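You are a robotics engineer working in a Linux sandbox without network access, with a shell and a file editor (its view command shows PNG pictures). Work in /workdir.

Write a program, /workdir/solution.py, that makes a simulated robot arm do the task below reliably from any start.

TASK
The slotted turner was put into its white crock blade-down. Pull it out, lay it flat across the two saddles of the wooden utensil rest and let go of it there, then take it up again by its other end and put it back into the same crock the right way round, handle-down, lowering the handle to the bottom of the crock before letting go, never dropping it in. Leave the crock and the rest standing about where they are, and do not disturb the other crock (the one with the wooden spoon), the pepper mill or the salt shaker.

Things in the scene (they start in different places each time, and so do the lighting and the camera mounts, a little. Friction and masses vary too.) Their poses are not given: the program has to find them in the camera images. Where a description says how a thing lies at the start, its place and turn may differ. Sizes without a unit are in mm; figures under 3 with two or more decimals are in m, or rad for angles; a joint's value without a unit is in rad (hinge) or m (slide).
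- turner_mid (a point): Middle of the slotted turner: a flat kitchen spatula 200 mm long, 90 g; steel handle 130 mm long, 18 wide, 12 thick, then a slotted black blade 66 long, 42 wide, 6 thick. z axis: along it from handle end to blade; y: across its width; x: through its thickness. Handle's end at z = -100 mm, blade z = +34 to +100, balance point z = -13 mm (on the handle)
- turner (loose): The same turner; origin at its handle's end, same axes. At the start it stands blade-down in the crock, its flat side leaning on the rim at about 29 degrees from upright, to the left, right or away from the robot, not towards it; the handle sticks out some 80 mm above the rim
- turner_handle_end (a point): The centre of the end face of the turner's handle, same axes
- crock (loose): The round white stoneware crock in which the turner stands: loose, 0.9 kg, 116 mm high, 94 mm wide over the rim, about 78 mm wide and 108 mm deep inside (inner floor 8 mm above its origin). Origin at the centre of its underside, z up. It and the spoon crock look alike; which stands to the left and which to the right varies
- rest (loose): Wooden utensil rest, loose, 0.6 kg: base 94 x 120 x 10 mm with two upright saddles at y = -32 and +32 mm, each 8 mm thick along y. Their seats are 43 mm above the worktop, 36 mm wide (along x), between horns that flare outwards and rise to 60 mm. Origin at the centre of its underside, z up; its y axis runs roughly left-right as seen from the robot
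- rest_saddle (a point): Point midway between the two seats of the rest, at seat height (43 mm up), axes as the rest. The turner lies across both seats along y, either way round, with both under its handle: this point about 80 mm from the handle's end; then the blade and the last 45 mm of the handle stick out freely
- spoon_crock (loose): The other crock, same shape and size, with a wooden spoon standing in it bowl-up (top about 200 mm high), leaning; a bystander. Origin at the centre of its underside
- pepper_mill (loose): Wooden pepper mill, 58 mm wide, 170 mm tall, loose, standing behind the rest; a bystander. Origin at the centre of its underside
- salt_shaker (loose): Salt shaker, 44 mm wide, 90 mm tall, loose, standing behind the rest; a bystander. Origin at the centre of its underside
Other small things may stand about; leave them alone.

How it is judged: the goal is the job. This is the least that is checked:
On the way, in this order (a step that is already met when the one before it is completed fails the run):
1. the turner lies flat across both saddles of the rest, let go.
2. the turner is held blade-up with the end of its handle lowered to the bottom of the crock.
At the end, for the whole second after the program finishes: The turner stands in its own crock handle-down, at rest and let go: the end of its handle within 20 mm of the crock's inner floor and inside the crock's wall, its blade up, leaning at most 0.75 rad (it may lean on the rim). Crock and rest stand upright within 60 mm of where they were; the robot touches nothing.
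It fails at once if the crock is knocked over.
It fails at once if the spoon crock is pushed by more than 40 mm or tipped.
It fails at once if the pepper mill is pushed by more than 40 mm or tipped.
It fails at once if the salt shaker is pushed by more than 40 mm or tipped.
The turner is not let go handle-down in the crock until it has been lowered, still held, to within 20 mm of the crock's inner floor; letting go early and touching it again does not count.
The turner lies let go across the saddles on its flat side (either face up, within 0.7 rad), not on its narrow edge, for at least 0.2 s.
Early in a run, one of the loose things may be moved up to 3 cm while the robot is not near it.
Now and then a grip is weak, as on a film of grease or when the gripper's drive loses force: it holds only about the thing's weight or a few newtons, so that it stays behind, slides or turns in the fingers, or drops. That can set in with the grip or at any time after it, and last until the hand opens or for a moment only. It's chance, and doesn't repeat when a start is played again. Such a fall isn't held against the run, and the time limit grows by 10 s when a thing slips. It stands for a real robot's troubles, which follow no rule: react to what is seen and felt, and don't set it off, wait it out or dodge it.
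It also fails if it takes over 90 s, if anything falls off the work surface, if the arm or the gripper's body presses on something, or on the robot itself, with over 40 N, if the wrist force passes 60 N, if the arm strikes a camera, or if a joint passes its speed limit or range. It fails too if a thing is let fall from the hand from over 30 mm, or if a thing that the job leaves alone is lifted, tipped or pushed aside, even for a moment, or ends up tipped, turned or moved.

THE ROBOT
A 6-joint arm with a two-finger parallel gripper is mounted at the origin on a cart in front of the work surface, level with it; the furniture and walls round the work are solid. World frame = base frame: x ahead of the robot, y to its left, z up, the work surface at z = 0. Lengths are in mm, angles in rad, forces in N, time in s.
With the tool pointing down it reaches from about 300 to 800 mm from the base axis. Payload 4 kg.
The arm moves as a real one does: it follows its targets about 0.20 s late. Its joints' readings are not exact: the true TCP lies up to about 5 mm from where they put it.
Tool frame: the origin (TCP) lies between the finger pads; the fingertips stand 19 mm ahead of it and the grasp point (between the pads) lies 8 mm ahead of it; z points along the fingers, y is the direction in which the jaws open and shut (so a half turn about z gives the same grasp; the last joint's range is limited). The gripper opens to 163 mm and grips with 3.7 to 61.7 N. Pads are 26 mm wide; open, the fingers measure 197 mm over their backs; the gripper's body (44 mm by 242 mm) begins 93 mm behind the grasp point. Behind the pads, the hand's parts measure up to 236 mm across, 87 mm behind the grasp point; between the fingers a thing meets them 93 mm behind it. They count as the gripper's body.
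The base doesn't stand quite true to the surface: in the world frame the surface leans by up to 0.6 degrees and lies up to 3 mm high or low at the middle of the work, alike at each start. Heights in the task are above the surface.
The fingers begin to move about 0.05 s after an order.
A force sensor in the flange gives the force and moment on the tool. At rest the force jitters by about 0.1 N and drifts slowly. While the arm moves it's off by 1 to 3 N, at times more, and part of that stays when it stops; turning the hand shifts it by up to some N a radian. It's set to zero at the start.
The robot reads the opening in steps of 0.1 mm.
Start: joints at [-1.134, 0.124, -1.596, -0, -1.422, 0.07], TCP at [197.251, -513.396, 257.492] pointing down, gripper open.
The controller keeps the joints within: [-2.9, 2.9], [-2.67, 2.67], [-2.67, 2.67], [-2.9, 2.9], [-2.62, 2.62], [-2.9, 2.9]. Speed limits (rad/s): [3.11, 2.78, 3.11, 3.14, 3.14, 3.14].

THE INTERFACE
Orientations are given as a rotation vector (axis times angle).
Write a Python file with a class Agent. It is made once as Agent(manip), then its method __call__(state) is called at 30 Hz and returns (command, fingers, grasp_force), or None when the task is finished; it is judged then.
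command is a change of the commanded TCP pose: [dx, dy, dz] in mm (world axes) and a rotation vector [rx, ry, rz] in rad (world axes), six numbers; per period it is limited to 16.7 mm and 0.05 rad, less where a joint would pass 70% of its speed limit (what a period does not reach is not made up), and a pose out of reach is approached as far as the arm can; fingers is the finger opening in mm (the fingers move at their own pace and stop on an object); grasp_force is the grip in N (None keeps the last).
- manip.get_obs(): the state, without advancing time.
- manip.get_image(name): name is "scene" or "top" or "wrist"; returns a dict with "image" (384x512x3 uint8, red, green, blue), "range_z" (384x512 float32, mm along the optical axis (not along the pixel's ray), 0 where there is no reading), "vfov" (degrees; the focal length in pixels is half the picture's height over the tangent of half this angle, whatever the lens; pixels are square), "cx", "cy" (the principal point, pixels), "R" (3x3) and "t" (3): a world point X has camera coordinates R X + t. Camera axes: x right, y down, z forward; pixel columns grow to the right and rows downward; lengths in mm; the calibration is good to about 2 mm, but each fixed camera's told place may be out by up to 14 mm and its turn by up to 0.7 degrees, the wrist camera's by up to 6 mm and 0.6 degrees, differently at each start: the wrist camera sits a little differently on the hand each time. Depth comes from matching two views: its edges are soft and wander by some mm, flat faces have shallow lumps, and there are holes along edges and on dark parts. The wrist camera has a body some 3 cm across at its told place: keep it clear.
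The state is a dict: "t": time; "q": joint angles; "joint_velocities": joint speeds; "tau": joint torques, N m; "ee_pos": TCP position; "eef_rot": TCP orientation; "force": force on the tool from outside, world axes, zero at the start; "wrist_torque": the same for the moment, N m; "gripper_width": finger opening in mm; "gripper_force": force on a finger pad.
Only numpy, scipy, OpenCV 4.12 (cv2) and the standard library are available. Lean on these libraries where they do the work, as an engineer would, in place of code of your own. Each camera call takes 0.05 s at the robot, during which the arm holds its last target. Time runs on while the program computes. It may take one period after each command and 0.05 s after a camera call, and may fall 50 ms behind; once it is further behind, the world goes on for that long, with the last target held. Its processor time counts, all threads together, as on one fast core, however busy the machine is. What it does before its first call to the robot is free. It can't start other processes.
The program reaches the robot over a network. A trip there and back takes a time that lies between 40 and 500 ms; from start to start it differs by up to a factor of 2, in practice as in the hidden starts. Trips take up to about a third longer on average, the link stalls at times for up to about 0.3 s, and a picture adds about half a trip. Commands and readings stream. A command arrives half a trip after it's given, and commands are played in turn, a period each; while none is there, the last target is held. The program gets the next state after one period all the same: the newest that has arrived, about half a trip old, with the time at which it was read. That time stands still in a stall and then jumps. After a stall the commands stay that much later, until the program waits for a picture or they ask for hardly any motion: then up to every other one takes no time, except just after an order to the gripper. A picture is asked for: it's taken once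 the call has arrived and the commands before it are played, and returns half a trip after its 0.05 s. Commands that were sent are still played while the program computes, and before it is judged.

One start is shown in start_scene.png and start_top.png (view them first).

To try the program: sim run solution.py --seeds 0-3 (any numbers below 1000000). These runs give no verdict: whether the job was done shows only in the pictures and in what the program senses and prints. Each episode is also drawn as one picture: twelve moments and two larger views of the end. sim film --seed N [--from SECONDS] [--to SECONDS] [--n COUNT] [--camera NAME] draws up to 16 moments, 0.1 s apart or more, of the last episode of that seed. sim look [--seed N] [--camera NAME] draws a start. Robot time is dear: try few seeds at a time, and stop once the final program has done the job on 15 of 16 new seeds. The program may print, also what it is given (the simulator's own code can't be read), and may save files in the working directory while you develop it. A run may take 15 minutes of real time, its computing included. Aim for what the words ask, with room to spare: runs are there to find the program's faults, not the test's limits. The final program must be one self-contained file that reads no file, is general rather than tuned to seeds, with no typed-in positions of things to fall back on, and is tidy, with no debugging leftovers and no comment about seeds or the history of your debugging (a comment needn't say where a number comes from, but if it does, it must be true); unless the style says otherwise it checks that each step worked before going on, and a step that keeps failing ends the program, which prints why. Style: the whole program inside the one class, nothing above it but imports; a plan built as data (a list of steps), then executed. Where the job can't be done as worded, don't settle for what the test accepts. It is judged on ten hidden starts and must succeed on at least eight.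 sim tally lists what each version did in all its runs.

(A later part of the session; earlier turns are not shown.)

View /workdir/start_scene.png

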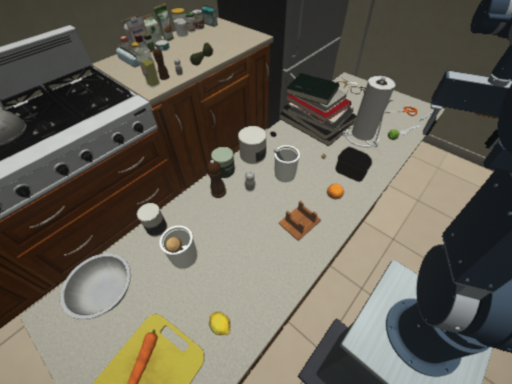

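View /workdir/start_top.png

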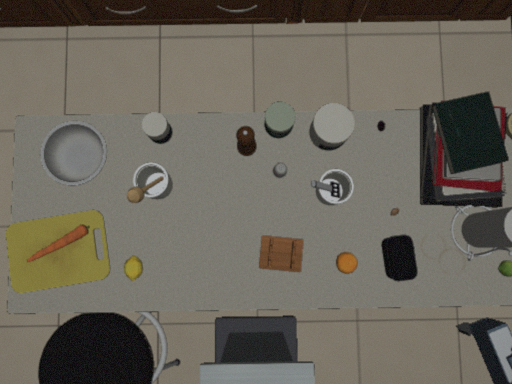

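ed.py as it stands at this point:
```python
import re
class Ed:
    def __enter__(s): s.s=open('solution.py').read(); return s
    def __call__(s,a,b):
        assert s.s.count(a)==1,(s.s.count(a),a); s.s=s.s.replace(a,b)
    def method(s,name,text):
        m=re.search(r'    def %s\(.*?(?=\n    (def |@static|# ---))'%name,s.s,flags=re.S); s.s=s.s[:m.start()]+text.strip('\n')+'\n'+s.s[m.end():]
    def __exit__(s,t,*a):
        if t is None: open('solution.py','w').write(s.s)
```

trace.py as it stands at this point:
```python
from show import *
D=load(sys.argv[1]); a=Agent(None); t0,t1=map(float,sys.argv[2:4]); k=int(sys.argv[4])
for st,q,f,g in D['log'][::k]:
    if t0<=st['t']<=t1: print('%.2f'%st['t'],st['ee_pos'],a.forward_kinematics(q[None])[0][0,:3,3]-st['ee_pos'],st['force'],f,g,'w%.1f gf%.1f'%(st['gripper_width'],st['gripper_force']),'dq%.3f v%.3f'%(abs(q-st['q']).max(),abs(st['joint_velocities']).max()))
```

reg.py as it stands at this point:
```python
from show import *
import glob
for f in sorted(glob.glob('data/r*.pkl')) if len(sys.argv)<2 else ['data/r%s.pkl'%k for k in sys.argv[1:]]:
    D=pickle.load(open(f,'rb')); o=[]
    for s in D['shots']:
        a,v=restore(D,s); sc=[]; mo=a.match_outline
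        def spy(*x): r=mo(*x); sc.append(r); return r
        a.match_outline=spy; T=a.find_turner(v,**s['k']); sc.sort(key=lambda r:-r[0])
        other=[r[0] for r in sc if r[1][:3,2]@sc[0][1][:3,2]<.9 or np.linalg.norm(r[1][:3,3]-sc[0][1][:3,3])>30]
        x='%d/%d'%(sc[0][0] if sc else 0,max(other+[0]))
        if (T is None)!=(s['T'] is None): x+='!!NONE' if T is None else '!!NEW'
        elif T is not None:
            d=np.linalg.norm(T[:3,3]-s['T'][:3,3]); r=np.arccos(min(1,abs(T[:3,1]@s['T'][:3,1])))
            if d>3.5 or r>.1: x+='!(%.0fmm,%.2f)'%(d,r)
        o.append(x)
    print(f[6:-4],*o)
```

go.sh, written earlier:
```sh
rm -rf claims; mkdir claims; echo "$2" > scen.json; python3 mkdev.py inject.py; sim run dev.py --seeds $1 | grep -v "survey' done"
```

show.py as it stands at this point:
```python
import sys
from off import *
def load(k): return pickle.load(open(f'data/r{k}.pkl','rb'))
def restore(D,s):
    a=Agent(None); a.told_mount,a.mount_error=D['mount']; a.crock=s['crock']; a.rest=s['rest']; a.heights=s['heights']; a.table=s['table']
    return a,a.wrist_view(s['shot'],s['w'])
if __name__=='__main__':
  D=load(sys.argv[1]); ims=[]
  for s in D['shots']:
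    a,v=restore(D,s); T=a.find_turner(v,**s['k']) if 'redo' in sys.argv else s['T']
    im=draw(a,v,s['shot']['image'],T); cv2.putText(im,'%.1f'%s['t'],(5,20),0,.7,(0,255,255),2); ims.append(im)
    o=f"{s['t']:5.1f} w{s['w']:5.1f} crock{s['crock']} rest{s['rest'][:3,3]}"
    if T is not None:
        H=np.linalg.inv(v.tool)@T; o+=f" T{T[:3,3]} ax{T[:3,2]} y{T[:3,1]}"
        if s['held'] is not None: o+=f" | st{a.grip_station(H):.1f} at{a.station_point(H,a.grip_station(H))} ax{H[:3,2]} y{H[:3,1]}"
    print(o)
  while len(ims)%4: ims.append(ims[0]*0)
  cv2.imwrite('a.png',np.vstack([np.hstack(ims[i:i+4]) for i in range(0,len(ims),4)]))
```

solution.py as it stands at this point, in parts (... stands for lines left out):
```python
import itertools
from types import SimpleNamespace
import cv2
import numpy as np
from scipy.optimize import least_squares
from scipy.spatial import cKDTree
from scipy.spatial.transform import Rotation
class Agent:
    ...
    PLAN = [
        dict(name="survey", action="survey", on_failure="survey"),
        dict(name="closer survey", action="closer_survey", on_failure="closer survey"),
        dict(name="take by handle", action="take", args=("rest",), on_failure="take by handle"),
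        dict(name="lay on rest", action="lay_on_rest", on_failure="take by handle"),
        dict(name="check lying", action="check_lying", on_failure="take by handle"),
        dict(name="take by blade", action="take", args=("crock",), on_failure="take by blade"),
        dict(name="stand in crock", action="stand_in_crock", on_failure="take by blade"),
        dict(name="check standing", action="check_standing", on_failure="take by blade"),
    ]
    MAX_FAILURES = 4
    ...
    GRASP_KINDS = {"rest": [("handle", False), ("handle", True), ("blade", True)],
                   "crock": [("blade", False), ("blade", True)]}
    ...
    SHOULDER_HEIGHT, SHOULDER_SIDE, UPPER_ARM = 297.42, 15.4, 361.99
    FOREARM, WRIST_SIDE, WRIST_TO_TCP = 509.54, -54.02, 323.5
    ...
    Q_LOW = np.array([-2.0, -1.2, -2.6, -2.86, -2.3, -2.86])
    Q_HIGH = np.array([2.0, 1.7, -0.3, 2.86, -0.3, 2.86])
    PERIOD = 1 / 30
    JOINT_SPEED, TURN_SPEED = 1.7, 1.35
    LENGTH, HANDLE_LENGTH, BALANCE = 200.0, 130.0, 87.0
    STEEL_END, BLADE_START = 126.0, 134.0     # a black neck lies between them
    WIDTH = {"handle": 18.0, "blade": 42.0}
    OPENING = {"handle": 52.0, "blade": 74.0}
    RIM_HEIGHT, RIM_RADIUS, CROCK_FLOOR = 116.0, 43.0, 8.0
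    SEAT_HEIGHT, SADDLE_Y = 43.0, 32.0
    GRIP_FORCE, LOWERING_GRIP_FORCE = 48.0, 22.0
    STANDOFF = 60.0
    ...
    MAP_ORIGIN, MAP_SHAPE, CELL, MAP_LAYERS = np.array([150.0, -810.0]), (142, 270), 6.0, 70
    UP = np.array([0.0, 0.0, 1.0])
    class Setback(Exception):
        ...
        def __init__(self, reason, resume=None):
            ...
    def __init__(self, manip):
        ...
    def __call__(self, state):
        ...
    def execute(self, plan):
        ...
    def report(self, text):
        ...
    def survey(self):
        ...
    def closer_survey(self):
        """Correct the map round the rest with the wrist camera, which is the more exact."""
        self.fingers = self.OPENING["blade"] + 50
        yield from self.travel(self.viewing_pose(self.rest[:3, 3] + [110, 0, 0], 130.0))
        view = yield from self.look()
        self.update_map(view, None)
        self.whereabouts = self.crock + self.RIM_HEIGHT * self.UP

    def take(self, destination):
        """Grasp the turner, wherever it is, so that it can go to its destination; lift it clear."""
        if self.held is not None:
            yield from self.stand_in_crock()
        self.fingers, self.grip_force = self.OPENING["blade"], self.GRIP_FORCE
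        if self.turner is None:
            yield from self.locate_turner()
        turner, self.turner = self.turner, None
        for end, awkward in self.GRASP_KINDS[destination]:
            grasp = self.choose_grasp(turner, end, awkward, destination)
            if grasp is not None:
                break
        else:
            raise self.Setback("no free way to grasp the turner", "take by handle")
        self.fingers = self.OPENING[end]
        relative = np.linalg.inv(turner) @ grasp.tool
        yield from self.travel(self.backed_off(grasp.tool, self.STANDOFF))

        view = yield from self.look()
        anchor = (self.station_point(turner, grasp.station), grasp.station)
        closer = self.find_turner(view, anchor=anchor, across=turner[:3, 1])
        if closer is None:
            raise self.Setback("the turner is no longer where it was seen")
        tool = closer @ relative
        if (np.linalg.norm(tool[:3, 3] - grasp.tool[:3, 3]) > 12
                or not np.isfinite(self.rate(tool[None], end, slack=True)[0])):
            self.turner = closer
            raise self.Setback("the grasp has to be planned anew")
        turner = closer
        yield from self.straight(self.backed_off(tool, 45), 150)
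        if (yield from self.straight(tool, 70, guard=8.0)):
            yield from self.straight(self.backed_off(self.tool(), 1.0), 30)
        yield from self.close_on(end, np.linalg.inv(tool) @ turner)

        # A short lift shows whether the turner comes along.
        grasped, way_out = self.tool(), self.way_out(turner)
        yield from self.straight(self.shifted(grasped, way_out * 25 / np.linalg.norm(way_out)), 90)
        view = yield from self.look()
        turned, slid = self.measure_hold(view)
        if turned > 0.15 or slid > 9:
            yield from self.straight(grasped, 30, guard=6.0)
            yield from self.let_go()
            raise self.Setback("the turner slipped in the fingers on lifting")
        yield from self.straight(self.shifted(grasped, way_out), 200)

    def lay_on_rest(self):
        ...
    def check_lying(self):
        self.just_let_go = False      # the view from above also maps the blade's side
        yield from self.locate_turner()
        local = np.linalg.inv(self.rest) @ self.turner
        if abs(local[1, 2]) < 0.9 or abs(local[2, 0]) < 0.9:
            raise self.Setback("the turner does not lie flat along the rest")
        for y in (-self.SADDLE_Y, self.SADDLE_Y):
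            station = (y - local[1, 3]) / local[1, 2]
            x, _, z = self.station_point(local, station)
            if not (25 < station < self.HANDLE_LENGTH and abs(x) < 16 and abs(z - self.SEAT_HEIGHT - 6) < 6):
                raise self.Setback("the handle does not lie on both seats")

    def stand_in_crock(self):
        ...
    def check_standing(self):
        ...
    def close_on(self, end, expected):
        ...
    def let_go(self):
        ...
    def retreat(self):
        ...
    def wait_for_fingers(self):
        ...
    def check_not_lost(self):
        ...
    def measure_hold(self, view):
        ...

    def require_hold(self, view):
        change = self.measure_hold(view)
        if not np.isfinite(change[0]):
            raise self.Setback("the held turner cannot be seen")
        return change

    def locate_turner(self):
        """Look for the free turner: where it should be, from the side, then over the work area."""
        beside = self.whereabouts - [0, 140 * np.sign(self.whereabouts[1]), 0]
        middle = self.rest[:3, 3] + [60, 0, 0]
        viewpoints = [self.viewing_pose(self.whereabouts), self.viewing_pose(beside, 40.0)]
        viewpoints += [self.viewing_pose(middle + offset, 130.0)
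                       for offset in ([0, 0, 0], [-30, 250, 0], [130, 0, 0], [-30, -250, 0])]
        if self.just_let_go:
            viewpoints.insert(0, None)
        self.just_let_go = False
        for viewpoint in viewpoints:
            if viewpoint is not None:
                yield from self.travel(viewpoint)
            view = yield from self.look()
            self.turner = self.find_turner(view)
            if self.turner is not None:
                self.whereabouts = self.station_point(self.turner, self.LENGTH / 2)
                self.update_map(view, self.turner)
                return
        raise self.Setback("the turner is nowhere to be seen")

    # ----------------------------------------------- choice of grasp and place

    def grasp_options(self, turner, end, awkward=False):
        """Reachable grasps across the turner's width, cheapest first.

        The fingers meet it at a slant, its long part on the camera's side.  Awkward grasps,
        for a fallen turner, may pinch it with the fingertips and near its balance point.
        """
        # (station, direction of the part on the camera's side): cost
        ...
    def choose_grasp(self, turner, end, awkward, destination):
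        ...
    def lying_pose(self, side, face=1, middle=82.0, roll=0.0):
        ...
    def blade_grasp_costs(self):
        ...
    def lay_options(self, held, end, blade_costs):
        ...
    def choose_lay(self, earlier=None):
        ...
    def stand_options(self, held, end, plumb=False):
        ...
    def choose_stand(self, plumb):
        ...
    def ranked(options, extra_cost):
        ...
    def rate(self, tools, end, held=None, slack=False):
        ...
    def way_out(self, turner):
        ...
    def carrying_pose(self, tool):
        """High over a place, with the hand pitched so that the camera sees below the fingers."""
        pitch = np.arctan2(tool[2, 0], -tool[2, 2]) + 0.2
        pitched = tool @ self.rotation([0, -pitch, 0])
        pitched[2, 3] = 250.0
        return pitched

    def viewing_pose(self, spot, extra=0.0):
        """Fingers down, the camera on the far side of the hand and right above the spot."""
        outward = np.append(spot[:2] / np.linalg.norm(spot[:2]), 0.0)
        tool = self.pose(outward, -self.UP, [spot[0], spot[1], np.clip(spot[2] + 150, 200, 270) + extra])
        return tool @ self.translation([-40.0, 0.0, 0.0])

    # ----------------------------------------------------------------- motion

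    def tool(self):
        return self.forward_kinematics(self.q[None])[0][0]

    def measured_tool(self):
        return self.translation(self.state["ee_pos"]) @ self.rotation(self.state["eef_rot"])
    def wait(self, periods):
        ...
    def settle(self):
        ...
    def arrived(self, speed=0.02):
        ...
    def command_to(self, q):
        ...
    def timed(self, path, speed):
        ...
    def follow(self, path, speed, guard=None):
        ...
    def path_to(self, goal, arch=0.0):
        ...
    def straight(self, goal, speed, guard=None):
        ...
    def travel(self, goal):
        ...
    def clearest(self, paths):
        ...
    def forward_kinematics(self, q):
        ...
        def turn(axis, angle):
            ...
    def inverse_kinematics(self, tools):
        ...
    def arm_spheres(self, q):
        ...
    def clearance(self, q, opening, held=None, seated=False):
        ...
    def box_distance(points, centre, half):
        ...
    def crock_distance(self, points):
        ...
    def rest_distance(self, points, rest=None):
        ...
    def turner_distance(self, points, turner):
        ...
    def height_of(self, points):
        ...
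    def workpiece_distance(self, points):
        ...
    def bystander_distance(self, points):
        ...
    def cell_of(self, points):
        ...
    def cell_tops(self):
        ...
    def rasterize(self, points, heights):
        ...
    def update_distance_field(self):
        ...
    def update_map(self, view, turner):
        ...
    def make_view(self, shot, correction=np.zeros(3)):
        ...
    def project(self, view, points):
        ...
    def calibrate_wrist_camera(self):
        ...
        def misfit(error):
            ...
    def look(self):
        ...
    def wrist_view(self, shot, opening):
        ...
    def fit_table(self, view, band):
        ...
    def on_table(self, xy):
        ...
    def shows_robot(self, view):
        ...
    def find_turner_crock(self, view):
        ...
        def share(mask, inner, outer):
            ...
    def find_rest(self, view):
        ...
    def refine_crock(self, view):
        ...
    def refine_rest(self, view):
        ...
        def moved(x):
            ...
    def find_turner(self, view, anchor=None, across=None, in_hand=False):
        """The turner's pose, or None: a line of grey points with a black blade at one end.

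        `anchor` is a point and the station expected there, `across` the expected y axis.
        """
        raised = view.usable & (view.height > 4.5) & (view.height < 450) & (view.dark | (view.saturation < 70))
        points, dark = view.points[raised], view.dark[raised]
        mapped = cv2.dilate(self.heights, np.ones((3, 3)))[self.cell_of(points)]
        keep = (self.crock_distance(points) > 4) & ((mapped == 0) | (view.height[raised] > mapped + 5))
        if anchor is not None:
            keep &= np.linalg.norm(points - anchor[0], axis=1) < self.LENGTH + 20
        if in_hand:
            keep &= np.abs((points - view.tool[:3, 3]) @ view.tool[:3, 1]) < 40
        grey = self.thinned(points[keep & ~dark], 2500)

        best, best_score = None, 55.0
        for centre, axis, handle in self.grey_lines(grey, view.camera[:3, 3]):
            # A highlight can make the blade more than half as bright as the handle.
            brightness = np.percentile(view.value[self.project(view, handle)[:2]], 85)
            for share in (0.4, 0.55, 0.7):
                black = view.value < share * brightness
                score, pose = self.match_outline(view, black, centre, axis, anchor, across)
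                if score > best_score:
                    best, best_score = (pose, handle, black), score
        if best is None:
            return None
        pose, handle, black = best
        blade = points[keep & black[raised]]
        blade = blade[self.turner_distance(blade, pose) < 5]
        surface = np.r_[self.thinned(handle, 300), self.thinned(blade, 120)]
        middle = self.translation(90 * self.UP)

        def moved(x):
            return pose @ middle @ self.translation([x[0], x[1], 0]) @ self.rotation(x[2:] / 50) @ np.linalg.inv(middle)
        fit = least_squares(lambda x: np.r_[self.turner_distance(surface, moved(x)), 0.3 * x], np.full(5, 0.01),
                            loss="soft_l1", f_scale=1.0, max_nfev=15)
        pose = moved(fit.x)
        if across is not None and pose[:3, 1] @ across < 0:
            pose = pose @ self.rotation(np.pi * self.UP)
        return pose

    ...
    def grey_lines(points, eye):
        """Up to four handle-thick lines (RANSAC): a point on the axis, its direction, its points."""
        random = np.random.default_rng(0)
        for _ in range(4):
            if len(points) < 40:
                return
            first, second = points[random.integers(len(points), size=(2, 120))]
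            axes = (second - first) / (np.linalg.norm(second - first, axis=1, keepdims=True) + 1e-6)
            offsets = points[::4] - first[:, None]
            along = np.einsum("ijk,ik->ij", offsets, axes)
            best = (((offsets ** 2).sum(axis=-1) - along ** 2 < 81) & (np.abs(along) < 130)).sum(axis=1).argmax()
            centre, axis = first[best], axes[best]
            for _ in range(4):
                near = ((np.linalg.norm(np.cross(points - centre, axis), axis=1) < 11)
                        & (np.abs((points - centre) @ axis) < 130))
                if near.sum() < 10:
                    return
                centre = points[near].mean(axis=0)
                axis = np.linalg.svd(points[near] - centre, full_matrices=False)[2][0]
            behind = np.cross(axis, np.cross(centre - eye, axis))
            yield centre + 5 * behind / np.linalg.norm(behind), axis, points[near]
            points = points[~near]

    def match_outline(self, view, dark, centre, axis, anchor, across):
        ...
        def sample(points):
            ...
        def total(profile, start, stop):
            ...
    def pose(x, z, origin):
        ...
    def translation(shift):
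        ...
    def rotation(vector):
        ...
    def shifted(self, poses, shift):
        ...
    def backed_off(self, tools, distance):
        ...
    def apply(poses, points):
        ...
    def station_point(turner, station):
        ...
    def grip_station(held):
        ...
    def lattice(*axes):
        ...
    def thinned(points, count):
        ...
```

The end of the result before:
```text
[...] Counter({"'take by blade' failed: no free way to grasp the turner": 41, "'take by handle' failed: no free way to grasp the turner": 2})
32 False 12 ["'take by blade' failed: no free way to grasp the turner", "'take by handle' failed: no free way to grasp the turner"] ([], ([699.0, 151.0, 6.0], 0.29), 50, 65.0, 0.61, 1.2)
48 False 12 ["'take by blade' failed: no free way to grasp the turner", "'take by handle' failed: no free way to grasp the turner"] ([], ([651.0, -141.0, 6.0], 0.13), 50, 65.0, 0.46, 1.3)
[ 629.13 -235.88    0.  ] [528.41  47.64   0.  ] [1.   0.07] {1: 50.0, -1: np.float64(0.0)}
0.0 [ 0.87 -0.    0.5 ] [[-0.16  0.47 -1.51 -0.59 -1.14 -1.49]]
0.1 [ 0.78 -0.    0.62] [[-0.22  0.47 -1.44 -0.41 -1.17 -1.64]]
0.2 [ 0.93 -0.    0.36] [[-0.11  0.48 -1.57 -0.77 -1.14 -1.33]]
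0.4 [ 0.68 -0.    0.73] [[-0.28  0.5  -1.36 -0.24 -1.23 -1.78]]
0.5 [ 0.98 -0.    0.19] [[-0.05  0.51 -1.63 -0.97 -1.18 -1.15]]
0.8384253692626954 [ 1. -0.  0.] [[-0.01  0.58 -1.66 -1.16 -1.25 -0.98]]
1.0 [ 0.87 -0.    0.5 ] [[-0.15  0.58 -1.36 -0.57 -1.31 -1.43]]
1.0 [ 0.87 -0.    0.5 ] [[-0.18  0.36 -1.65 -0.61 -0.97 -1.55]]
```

```bash
cd /workdir; python3 - <<'E'
from ed import *
with Ed() as r:
    r("""        path = self.clearest(self.path_to(goal, arch) for arch in (0, 25, 50, 85, 130, 180))
""","""        arches = (0, 25, 50, 85, 130, 180)
        if self.held is not None and np.linalg.norm((goal - self.tool())[:2, 3]) > 100:
            arches = (60, 95, 130, 180, 25, 0)      # high enough for a dangling turner to pass the rim
        path = self.clearest(self.path_to(goal, arch) for arch in arches)
""")
    r("if room > best_room and","if room > best_room + 1 and")
E
cat >> inject.py <<'E'
from types import SimpleNamespace as NS
_cg=Agent.choose_grasp
def _choose(s,T,end,awk,dest):
    g=_cg(s,T,end,awk,dest)
    if s.sc[0]=='hang' and not hasattr(s,'hung'):
        s.hung=g.square; sl=0.2; n=np.array([np.sign(g.square[0,0]),0,0]); U=s.UP
        z=np.cos(sl)*U-np.sin(sl)*n; x=np.sin(sl)*U+np.cos(sl)*n; sq=s.pose(x,z,24*U-3*z)
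        print('  forced slant',s.rate((T@sq)[None],end)); return NS(tool=T@sq,square=sq,station=24,cost=0)
    return g
Agent.choose_grasp=_choose
_lay=Agent.lay_on_rest
def _l(s):
    if s.sc[0]=='hang' and s.hung is not None: s.held=np.linalg.inv(s.hung); s.hung=None
    yield from _lay(s)
Agent.lay_on_rest=_l
E
bash go.sh 16-21 '[["hang","never",0],["drop","by blade",0.4],["drop","by blade",1.3],["drop","by blade",4.8],["drop","by handle",0.8],["drop","blade",0.9]]'
```

```text
seed 16: ran (58.08 s, 2.04 s of it while the program computed)
  peaks (forces smoothed over 0.04 s; joint_speed as a share of its limit): {'wrist_N': 11.04, 'joint_speed': 0.54}
  printed:
    SCENARIO ['drop', 'by blade', 0.4]
    [ 14.3 s] 'take by handle' done
    [ 22.9 s] 'lay on rest' done
    [ 25.5 s] 'check lying' done
    [ 33.0 s] 'take by blade' done
      inject at 33.3833
    [ 34.2 s] 'stand in crock' failed: the turner slipped out of the fingers
    [ 44.6 s] 'take by blade' done
    [ 52.8 s] 'stand in crock' done
    [ 54.2 s] 'check standing' failed: the turner does not stand handle-down in the crock
    [ 56.6 s] 'take by blade' failed: the grasp has to be planned anew
    [ 56.6 s] 'take by blade' failed: no free way to grasp the turner
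    [ 56.6 s] 'take by handle' failed: no free path for the arm
    [ 56.6 s] 'take by handle' failed: no free path for the arm
    [ 56.6 s] 'take by handle' failed: no free path for the arm
    [ 56.6 s] 'take by handle' failed: no free path for the arm
    [ 56.6 s] giving up, as 'take by handle' keeps failing: no free path for the arm
    key 601647
seed 17: ran (60.54 s, 1.82 s of it while the program computed)
  peaks (forces smoothed over 0.04 s; joint_speed as a share of its limit): {'wrist_N': 11.54, 'joint_speed': 0.53}
  printed:
    SCENARIO ['hang', 'never', 0]
      forced slant [0.]
    [ 13.2 s] 'take by handle' failed: a pose is out of the arm's reach
    [ 28.3 s] 'take by handle' done
    [ 38.7 s] 'lay on rest' done
    [ 41.7 s] 'check lying' done
    [ 49.4 s] 'take by blade' done
    [ 57.4 s] 'stand in crock' done
    [ 58.9 s] 'check standing' done
    key 590728
seed 18: ran (61.7 s, 1.57 s of it while the program computed)
  peaks (forces smoothed over 0.04 s; joint_speed as a share of its limit): {'wrist_N': 11.98, 'joint_speed': 0.53}
  printed:
    SCENARIO ['drop', 'by blade', 4.8]
    [ 13.9 s] 'take by handle' done
    [ 23.6 s] 'lay on rest' done
    [ 26.2 s] 'check lying' done
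    [ 34.1 s] 'take by blade' done
      inject at 38.8833
    [ 39.8 s] 'stand in crock' failed: the turner slipped out of the fingers
    [ 51.7 s] 'take by blade' done
    [ 58.7 s] 'stand in crock' done
    [ 60.1 s] 'check standing' done
    key 622635
seed 19: ran (77.32 s, 2.7 s of it while the program computed)
  peaks (forces smoothed over 0.04 s; joint_speed as a share of its limit): {'wrist_N': 16.43, 'joint_speed': 0.54}
  printed:
    SCENARIO ['drop', 'by blade', 1.3]
    [ 13.5 s] 'take by handle' done
    [ 23.4 s] 'lay on rest' done
    [ 26.1 s] 'check lying' done
    [ 33.5 s] 'take by blade' done
      inject at 34.825
    [ 35.7 s] 'stand in crock' failed: the turner slipped out of the fingers
    [ 39.2 s] 'take by blade' failed: no free way to grasp the turner
    [ 47.6 s] 'take by handle' done
    [ 55.9 s] 'lay on rest' done
    [ 58.5 s] 'check lying' done
    [ 66.0 s] 'take by blade' done
    [ 74.4 s] 'stand in crock' done
    [ 75.7 s] 'check standing' done
    key 631720
seed 20: ran (58.56 s, 2.23 s of it while the program computed)
  peaks (forces smoothed over 0.04 s; joint_speed as a share of its limit): {'wrist_N': 1.84, 'joint_speed': 0.57}
  printed:
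    SCENARIO ['drop', 'by handle', 0.8]
    [ 13.6 s] 'take by handle' done
      inject at 14.3917
    [ 15.2 s] 'lay on rest' failed: the turner slipped out of the fingers
    [ 26.1 s] 'take by handle' failed: the turner is nowhere to be seen
    [ 37.2 s] 'take by handle' failed: the turner is nowhere to be seen
    [ 47.9 s] 'take by handle' failed: the turner is nowhere to be seen
    [ 57.1 s] 'take by handle' failed: the turner is no longer where it was seen
    [ 57.1 s] giving up, as 'take by handle' keeps failing: the turner is no longer where it was seen
    key 613775
seed 21: ran (52.85 s, 1.92 s of it while the program computed)
  peaks (forces smoothed over 0.04 s; joint_speed as a share of its limit): {'wrist_N': 14.2, 'joint_speed': 0.54}
  printed:
    SCENARIO ['drop', 'blade', 0.9]
    [ 12.8 s] 'take by handle' done
    [ 20.9 s] 'lay on rest' done
    [ 23.6 s] 'check lying' done
      inject at 30.425
    [ 31.1 s] 'take by blade' done
    [ 31.4 s] 'stand in crock' failed: the turner slipped out of the fingers
    [ 41.8 s] 'take by blade' done
    [ 49.9 s] 'stand in crock' done
    [ 51.3 s] 'check standing' done
    key 650679
seed 16 drawn, picture: /workdir/pics/film_27_16.png
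seed 17 drawn, picture: /workdir/pics/film_27_17.png
seed 18 drawn, picture: /workdir/pics/film_27_18.png
seed 19 drawn, picture: /workdir/pics/film_27_19.png
seed 20 drawn, picture: /workdir/pics/film_27_20.png
seed 21 drawn, picture: /workdir/pics/film_27_21.png
6 run
```

```bash
cd /workdir; sed -i 's/  while len(ims)%4/  if len(sys.argv)>3: ims=ims[int(sys.argv[2]):int(sys.argv[3])]\n  while len(ims)%4/' show.py; python3 show.py 613775 3 11 | cut -c1-200 | tail -24; cp a.png b.png; python3 show.py 601647 8 16 | tail -8| cut -c1-260; python3 trace.py 650679 29.6 31.6 3; python3 show.py 590728 0 0 2>/dev/null| cut -c1-260 | head -9; python3 show.py 601647 8 16 >/dev/null; python3 -c "
import cv2,numpy as np; cv2.imwrite('a.png',np.vstack([cv2.imread('a.png'),cv2.imread('b.png')]))"
```

View /workdir/a.png

```text
 12.7 w 17.6 crock[ 583.41 -228.54   -0.37] rest[418.62 -48.56   0.84] T[ 659.64 -221.31  205.97] ax[-0.49 -0.03 -0.87] y[-0.03  1.   -0.02] | st18.6 at[-1.22  1.41  3.14] ax[ 0.93 -0.    0.36] y[0. 1
 17.2 w 74.0 crock[ 583.93 -226.08    0.11] rest[418.62 -48.56   0.84]
 18.7 w 74.0 crock[ 585.96 -223.35   -0.21] rest[417.91 -50.59   1.03]
 20.4 w 74.0 crock[ 585.72 -220.18   -0.76] rest[419.34 -50.75   0.71]
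 22.2 w 74.0 crock[ 585.72 -220.18   -0.76] rest[419.34 -50.75   0.71]
 24.1 w 74.0 crock[ 586.84 -222.5    -0.31] rest[418.87 -49.53   0.96]
 26.1 w 74.0 crock[ 581.13 -223.84    0.1 ] rest[415.88 -49.89   1.27]
 27.9 w 74.0 crock[ 583.75 -226.02    0.11] rest[415.88 -49.89   1.27]
 29.4 w 74.0 crock[ 586.02 -223.27   -0.21] rest[418.15 -50.59   1.17]
 31.1 w 74.0 crock[ 585.46 -220.26   -0.74] rest[419.37 -50.93   0.62]
 32.9 w 74.0 crock[ 585.46 -220.26   -0.74] rest[419.37 -50.93   0.62]
 35.1 w 74.0 crock[ 586.94 -222.38   -0.33] rest[418.85 -52.34   1.04]
 37.2 w 74.0 crock[ 581.1  -223.92    0.09] rest[413.97 -57.67   1.25]
 38.9 w 74.0 crock[ 583.82 -226.05    0.11] rest[413.97 -57.67   1.25]
 40.4 w 74.0 crock[ 585.96 -223.34   -0.22] rest[418.25 -50.95   1.1 ]
 42.0 w 74.0 crock[ 585.22 -220.12   -0.75] rest[418.98 -49.84   0.59]
 44.0 w 74.0 crock[ 585.22 -220.12   -0.75] rest[418.98 -49.84   0.59]
 46.0 w 74.0 crock[ 586.74 -222.39   -0.3 ] rest[419.05 -49.52   1.06]
 47.9 w 74.0 crock[ 580.87 -223.83    0.14] rest[415.13 -49.93   1.3 ]
 49.6 w 74.0 crock[ 583.78 -226.      0.1 ] rest[415.13 -49.93   1.3 ]
 51.2 w 74.0 crock[ 585.94 -223.22   -0.21] rest[417.42 -50.86   1.14]
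 52.9 w 74.0 crock[ 585.39 -220.     -0.77] rest[418.64 -50.52   0.64]
 54.6 w 74.0 crock[ 585.39 -220.     -0.77] rest[418.64 -50.52   0.64] T[580.79 316.75  16.99] ax[-0.31 -0.09  0.95] y[ 0.35 -0.94  0.02]
 57.1 w 74.0 crock[ 585.39 -220.     -0.77] rest[418.64 -50.52   0.64]
 32.3 w 41.5 crock[ 610.93 -289.64   -0.71] rest[451.46  42.81  -0.5 ] T[461.83 -38.27  71.75] ax[-0.17  0.99  0.01] y[ 0.99  0.17 -0.01] | st170.4 at[-1.95  1.93  2.48] ax[-0.78  0.02 -0.63] y[-0.01 -1.   -0.01]
 37.2 w 74.0 crock[ 610.93 -289.64   -0.71] rest[450.11  40.78  -0.64] T[ 464.6  -113.82    6.24] ax[-0.07  0.94  0.34] y[1.   0.06 0.05]
 40.2 w 74.0 crock[ 610.93 -289.64   -0.71] rest[451.25  41.98  -0.08] T[ 465.93 -110.59    6.07] ax[-0.08  0.93  0.35] y[1.   0.07 0.05]
 43.8 w 41.5 crock[ 610.93 -289.64   -0.71] rest[451.25  41.98  -0.08] T[ 466.27 -113.08   29.25] ax[-0.09  0.93  0.35] y[1.   0.09 0.02] | st172.1 at[-1.51  1.64  1.9 ] ax[-0.78  0.01 -0.63] y[-0.03 -1.    0.02]
 47.6 w 41.5 crock[ 611.06 -290.92   -1.18] rest[451.25  41.98  -0.08] T[ 596.71 -289.8   145.38] ax[0.26 0.   0.97] y[ 0.01 -1.    0.  ] | st170.9 at[-1.48  2.06  1.89] ax[-0.78  0.01 -0.63] y[-0.04 -1.    0.03]
 51.7 w 41.8 crock[ 610.03 -290.22   -0.74] rest[451.25  41.98  -0.08] T[ 595.93 -292.37   10.67] ax[0.27 0.   0.96] y[-0. -1.  0.] | st172.1 at[-1.39  1.94  1.83] ax[-0.79  0.02 -0.62] y[-0.04 -1.    0.03]
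 54.2 w 74.0 crock[ 609.94 -289.72   -0.73] rest[451.25  41.98  -0.08] T[ 655.31 -510.5   189.69] ax[ 0.97  0.23 -0.01] y[ 0.2  -0.79  0.58]
 56.6 w 74.0 crock[ 609.94 -289.72   -0.73] rest[451.25  41.98  -0.08] T[ 832.36 -474.89  185.75] ax[-0.98 -0.22  0.02] y[ 0.22 -0.98 -0.02]
29.62 [454.68  99.49  52.76] [-0.25  0.38 21.16] [ 0.36 -1.28  1.37] 0.0 48.0 w41.5 gf47.8 dq0.036 v0.002
29.73 [454.49  99.28  54.31] [-0.05  0.6  22.62] [ 0.86 -1.17 -1.84] 0.0 48.0 w41.5 gf47.8 dq0.039 v0.095
29.82 [454.12  98.68  60.81] [ 0.32  1.2  16.12] [ 0.25 -1.23 -1.07] 0.0 48.0 w41.5 gf47.8 dq0.028 v0.139
29.93 [454.5   98.61  68.99] [-0.07  1.26  7.94] [ 0.1  -1.12 -0.51] 0.0 48.0 w41.5 gf47.8 dq0.014 v0.137
30.02 [454.8   98.64  74.6 ] [-0.37  1.24  2.33] [ 0.37 -0.61 -0.6 ] 0.0 48.0 w41.5 gf47.8 dq0.005 v0.064
30.12 [454.26  98.57  76.3 ] [0.17 1.3  0.62] [ 0.22 -1.05 -1.25] 0.0 48.0 w41.5 gf47.8 dq0.003 v0.025
30.52 [454.41  99.16  77.31] [0.02 0.72 0.12] [ 0.4  -1.38 -0.9 ] 0.0 48.0 w41.5 gf47.8 dq0.001 v0.002
30.62 [454.42  99.21  77.34] [0.01 0.67 6.16] [ 0.21 -1.39 -1.19] 0.0 48.0 w41.5 gf47.8 dq0.011 v0.001
30.73 [454.43  99.21  77.62] [-0.    0.66 20.78] [ 0.23 -1.57 -0.18] 0.0 48.0 w45.4 gf0.0 dq0.034 v0.010
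30.81 [454.44  99.18  78.42] [-0.    0.7  37.73] [ 0.62 -1.01 -0.61] 0.0 48.0 w46.7 gf0.0 dq0.061 v0.035
30.93 [453.95  98.85  83.78] [ 0.48  1.03 44.64] [ 0.61 -1.48 -0.65] 0.0 48.0 w46.9 gf0.0 dq0.071 v0.145
31.02 [454.06  98.84  95.2 ] [ 0.37  1.04 36.64] [-0.03 -1.94 -0.74] 0.0 48.0 w47.0 gf0.0 dq0.058 v0.220
31.12 [455.08  99.47 109.88] [-0.62  0.43 22.43] [ 0.4  -1.3   0.61] 0.0 48.0 w42.7 gf0.0 dq0.037 v0.221
31.21 [455.72  99.91 120.68] [-0.92  0.19 16.83] [-0.25 -1.33  0.21] 0.0 48.0 w28.8 gf0.0 dq0.029 v0.164
31.32 [455.77 100.01 129.16] [ 2.73  2.38 23.61] [ 0.33 -0.89  0.37] 0.0 48.0 w6.7 gf0.0 dq0.034 v0.077
31.43 [454.91  99.55 131.54] [ 6.3   4.49 28.24] [ 0.53 -0.84 -0.36] 74.0 48.0 w0.8 gf0.0 dq0.039 v0.064
31.51 [454.16  99.46 134.24] [ 6.72  4.16 26.15] [ 0.04 -1.38 -1.08] 74.0 48.0 w0.5 gf0.0 dq0.039 v0.104
  5.6 w 74.0 crock[648.5  167.31   0.66] rest[455.66  33.14   0.63] T[714.34 135.06 188.86] ax[-0.44  0.21 -0.87] y[0.41 0.91 0.01]
  9.2 w 52.0 crock[647.45 167.05   0.39] rest[453.97  34.84  -1.08] T[716.3  138.41 189.82] ax[-0.45  0.2  -0.87] y[ 0.42  0.91 -0.01]
 13.2 w 17.6 crock[647.69 167.28   0.3 ] rest[453.81  34.91  -1.2 ] T[720.05 136.61 213.37] ax[-0.44  0.21 -0.87] y[0.42 0.91 0.  ] | st19.4 at[-0.5   0.97  0.09] ax[0.19 0.01 0.98] y[ 0.01  1.   -0.01]
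 15.3 w 17.6 crock[646.27 169.04   0.65] rest[454.36  35.07  -0.05] T[648.19 166.84 340.46] ax[-0.01  0.   -1.  ] y[ 0.49  0.87 -0.  ] | st17.9 at[-0.53  1.1   0.09] ax[0.2  0.01 0.98] y[ 0.02  1.   -0.01]
 19.2 w 17.9 crock[645.77 168.81   0.41] rest[454.36  35.07  -0.05] T[647.28 168.79 212.43] ax[-0.01  0.   -1.  ] y[ 0.5   0.87 -0.  ] | st17.3 at[-0.55  1.05  0.1 ] ax[0.2  0.01 0.98] y[ 0.01  1.   -0.01]
 21.2 w 74.0 crock[645.78 169.07   0.54] rest[454.1   35.06  -0.19] T[646.27 166.84 216.55] ax[-0.01  0.   -1.  ] y[ 0.51  0.86 -0.  ]
 23.6 w 52.0 crock[644.46 170.01   0.28] rest[454.1   35.06  -0.19] T[646.43 167.57 208.83] ax[-0.01 -0.   -1.  ] y[ 0.55  0.83 -0.  ]
 27.5 w 17.8 crock[644.75 169.32   0.38] rest[454.1   35.06  -0.19] T[647.48 167.96 233.28] ax[-0.01  0.01 -1.  ] y[0.54 0.84 0.  ] | st18.7 at[-1.43  1.13  2.5 ] ax[0.87 0.01 0.49] y[ 0.    1.   -0.02]
 32.8 w 17.8 crock[644.27 166.83  -0.02] rest[454.23  34.42   0.65] T[445.2  113.55 262.04] ax[ 0.07 -0.75 -0.66] y[-0.99 -0.11  0.02] | st19.4 at[-1.44  1.47  2.51] ax[0.87 0.   0.5 ] y[ 0.01  1.   -0.02]
```

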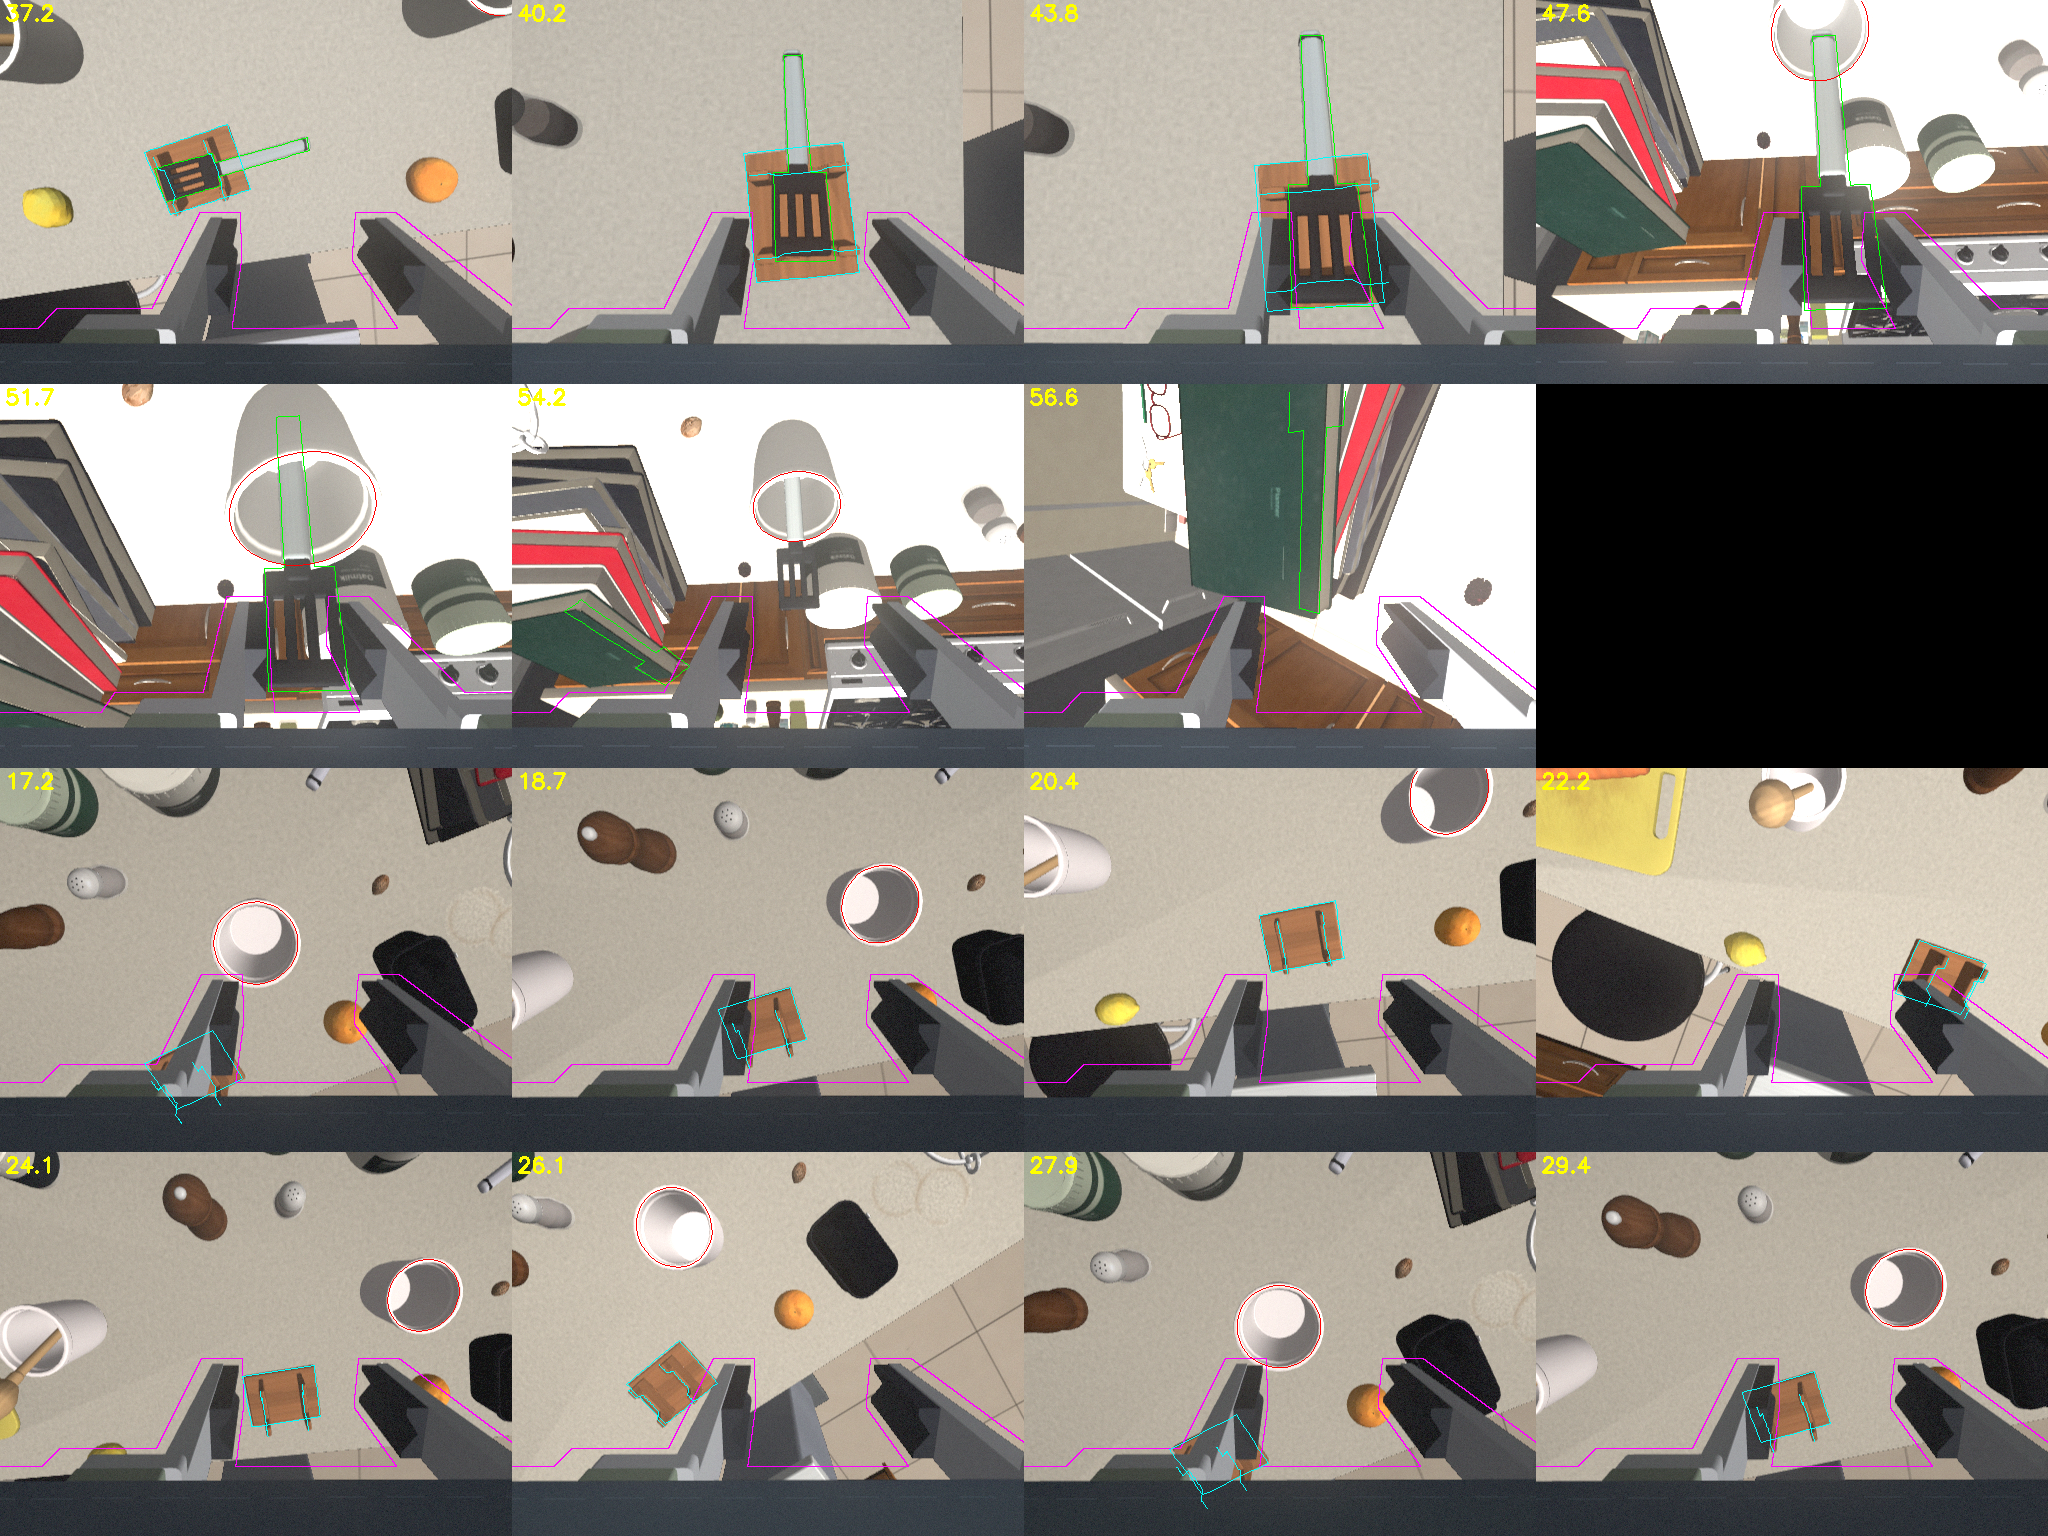

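```bash
cd /workdir; python3 - <<'E'
from ed import *
with Ed() as r:
    r("arches = (60, 95, 130, 180, 25, 0)      #","arches = (40, 70, 100, 140, 180, 0)     #")
    r("""        grey = self.thinned(points[keep & ~dark], 2500)

        best, best_score = None, 55.0
""","""        if not in_hand:
            keep &= view.height[raised] < self.LENGTH + 20
        narrow = cv2.morphologyEx(view.depth, cv2.MORPH_BLACKHAT, np.ones((51, 51), np.uint8))[raised] > 4
        grey = self.thinned(points[keep & narrow & ~dark], 2500)

        best, best_score = None, 100.0 if anchor is None else 60.0
""")
    r("""                if score > best_score:
                    best, best_score = (pose, handle, black), score
""","""                foot = min(self.height_of(self.station_point(pose, s)) for s in (0.0, self.LENGTH))
                if score > best_score and (in_hand or foot < self.RIM_HEIGHT + 15):
                    best, best_score = (pose, handle, black), score
            if best_score > 140:
                break
""")
    r("Up to four handle-thick","Up to six handle-thick")
    r("""        for _ in range(4):
            if len(points) < 40""","""        for _ in range(6):
            if len(points) < 40""")
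    r.method('locate_turner','''
    def locate_turner(self):
        """Look for the free turner: where it should be, from the side, then over the work area."""
        beside = self.whereabouts - [0, 140 * np.sign(self.whereabouts[1]), 0]
        area = self.rest[:3, 3] + self.lattice((10, 190), (-240, 0, 240), [0])
        area = sorted(area, key=lambda spot: np.linalg.norm(spot - self.whereabouts))
        viewpoints = [self.viewing_pose(self.whereabouts), self.viewing_pose(beside, 40.0)]
        viewpoints += [self.viewing_pose(spot, 130.0) for spot in area]
        if self.just_let_go:
            viewpoints.insert(0, None)
        self.just_let_go = False
        for viewpoint in viewpoints:
            anchor = None
            if viewpoint is None:
                anchor = (self.whereabouts, self.LENGTH / 2)
            else:
                yield from self.travel(viewpoint)
            view = yield from self.look()
            self.turner = self.find_turner(view, anchor=anchor)
            if self.turner is not None:
                self.whereabouts = self.station_point(self.turner, self.LENGTH / 2)
                self.update_map(view, self.turner)
                return
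        raise self.Setback("the turner is nowhere to be seen")
''')
    r.method('viewing_pose','''
    def viewing_pose(self, spot, extra=0.0):
        """Fingers down, the camera on the far side of the hand and above the spot, as far as the arm reaches."""
        distance = np.linalg.norm(spot[:2])
        outward = np.append(spot[:2] / distance, 0.0)
        height = np.clip(spot[2] + 150, 200, 270) + extra
        return self.pose(outward, -self.UP, np.clip(distance - 40, 330, 720) * outward + height * self.UP)
''')
E
OMP_NUM_THREADS=1 python3 reg.py
```

```text
590410 162/0 145/0 162/0 160/0 157/0 170/0 173/0 156/0 173/0 114/0 162/0!(134mm,0.03) 164/0 159/0 158/0 161/0
590728 167/0 142/0 146/0 142/0 147/0 149/0 108/0 112/0 144/0 144/0 147/0!(1mm,0.33) 164/0 156/0 156/0 111/0 105/69
601647 168/0 141/0 153/0 156/0 155/0!(4mm,0.01) 171/0 172/0 161/0 176/0 174/0 156/0 158/0 109/0!(6mm,0.04) 117/115!(286mm,0.62) 72/0!!NONE
605321 172/0 148/0 149/0 150/0 151/0 174/0 171/0 157/0 155/0 104/0 159/0
611333 164/0!(5mm,0.05) 147/0 152/0 150/0 149/0 168/0 173/0 149/0!(5mm,0.04) 150/0 103/0 140/0
612727 172/0 118/0 117/0 165/0 163/0 171/0 155/0 130/0 126/0 132/0 64/0 0/0 0/0 3/0 40/0 0/0 0/0 2/0 44/0 5/0 0/0 11/0 29/0 0/0 0/0 17/16 33/5 0/0 0/0 3/2 40/0
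613775 169/0 135/0 130/0 20/17 3/0 -2/0 42/0 42/32 9/0 20/16 5/0 -2/0 93/0 46/41 5/0 18/15 8/0 -2/0 0/0 51/44 7/0 22/17 4/0 -2/0 24/0!!NONE -61/0
618995 169/0 132/0 130/0 130/0 128/0 172/0 170/0 160/0 172/0 172/0 157/0 163/0 110/0 162/0!(6mm,0.02)
619407 171/0 138/0 127/0 131/0 131/0 170/0 160/0 130/0 168/0 171/0 172/0 173/0 174/0
619523 163/0 121/0 110/0 162/0 164/0 174/0 154/0 126/0 125/0 84/0 171/0
621566 166/0 138/0 126/0 127/0 127/0 172/0 172/0 159/0 163/0 120/28 166/0
621578 172/0!(4mm,0.02) 143/0 160/0 161/0 157/0 171/0 175/0 157/0 164/0 116/2 149/0
622635 172/0 118/0 114/0 116/0 114/0 175/0 174/0 155/0 160/0 154/0 157/0 156/0 159/0 113/22 122/28
622981 173/0 143/0 156/0 176/0 173/0 105/0 104/0 101/0 174/0 177/0 163/0 166/0 119/0 166/0
630444 170/0 146/0 152/0 151/0 152/0 173/0 170/0 162/0 165/0 103/0 164/0!(138mm,0.02) 161/0!(4mm,0.02) 166/0 159/0 162/0!(4mm,0.03)
631720 170/0 147/0 141/0 147/0 156/0 178/0 169/0 160/0 89/0!!NONE 169/0 150/0 122/0 126/0 129/0 170/0 175/0 159/0 165/0 123/0 123/51
632425 160/0 146/0 155/0 155/0 157/0 171/0 170/0 156/0 159/0 159/0 113/0 0/0 117/3
634527 174/0 132/0 134/0!(4mm,0.01) 131/0 133/0 170/0 175/0 156/0 159/0 116/0 163/0
650679 171/0 146/0 151/0 152/0 150/0 174/0 167/0 157/0 172/0 170/0 151/0 161/0 158/0 149/0
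```

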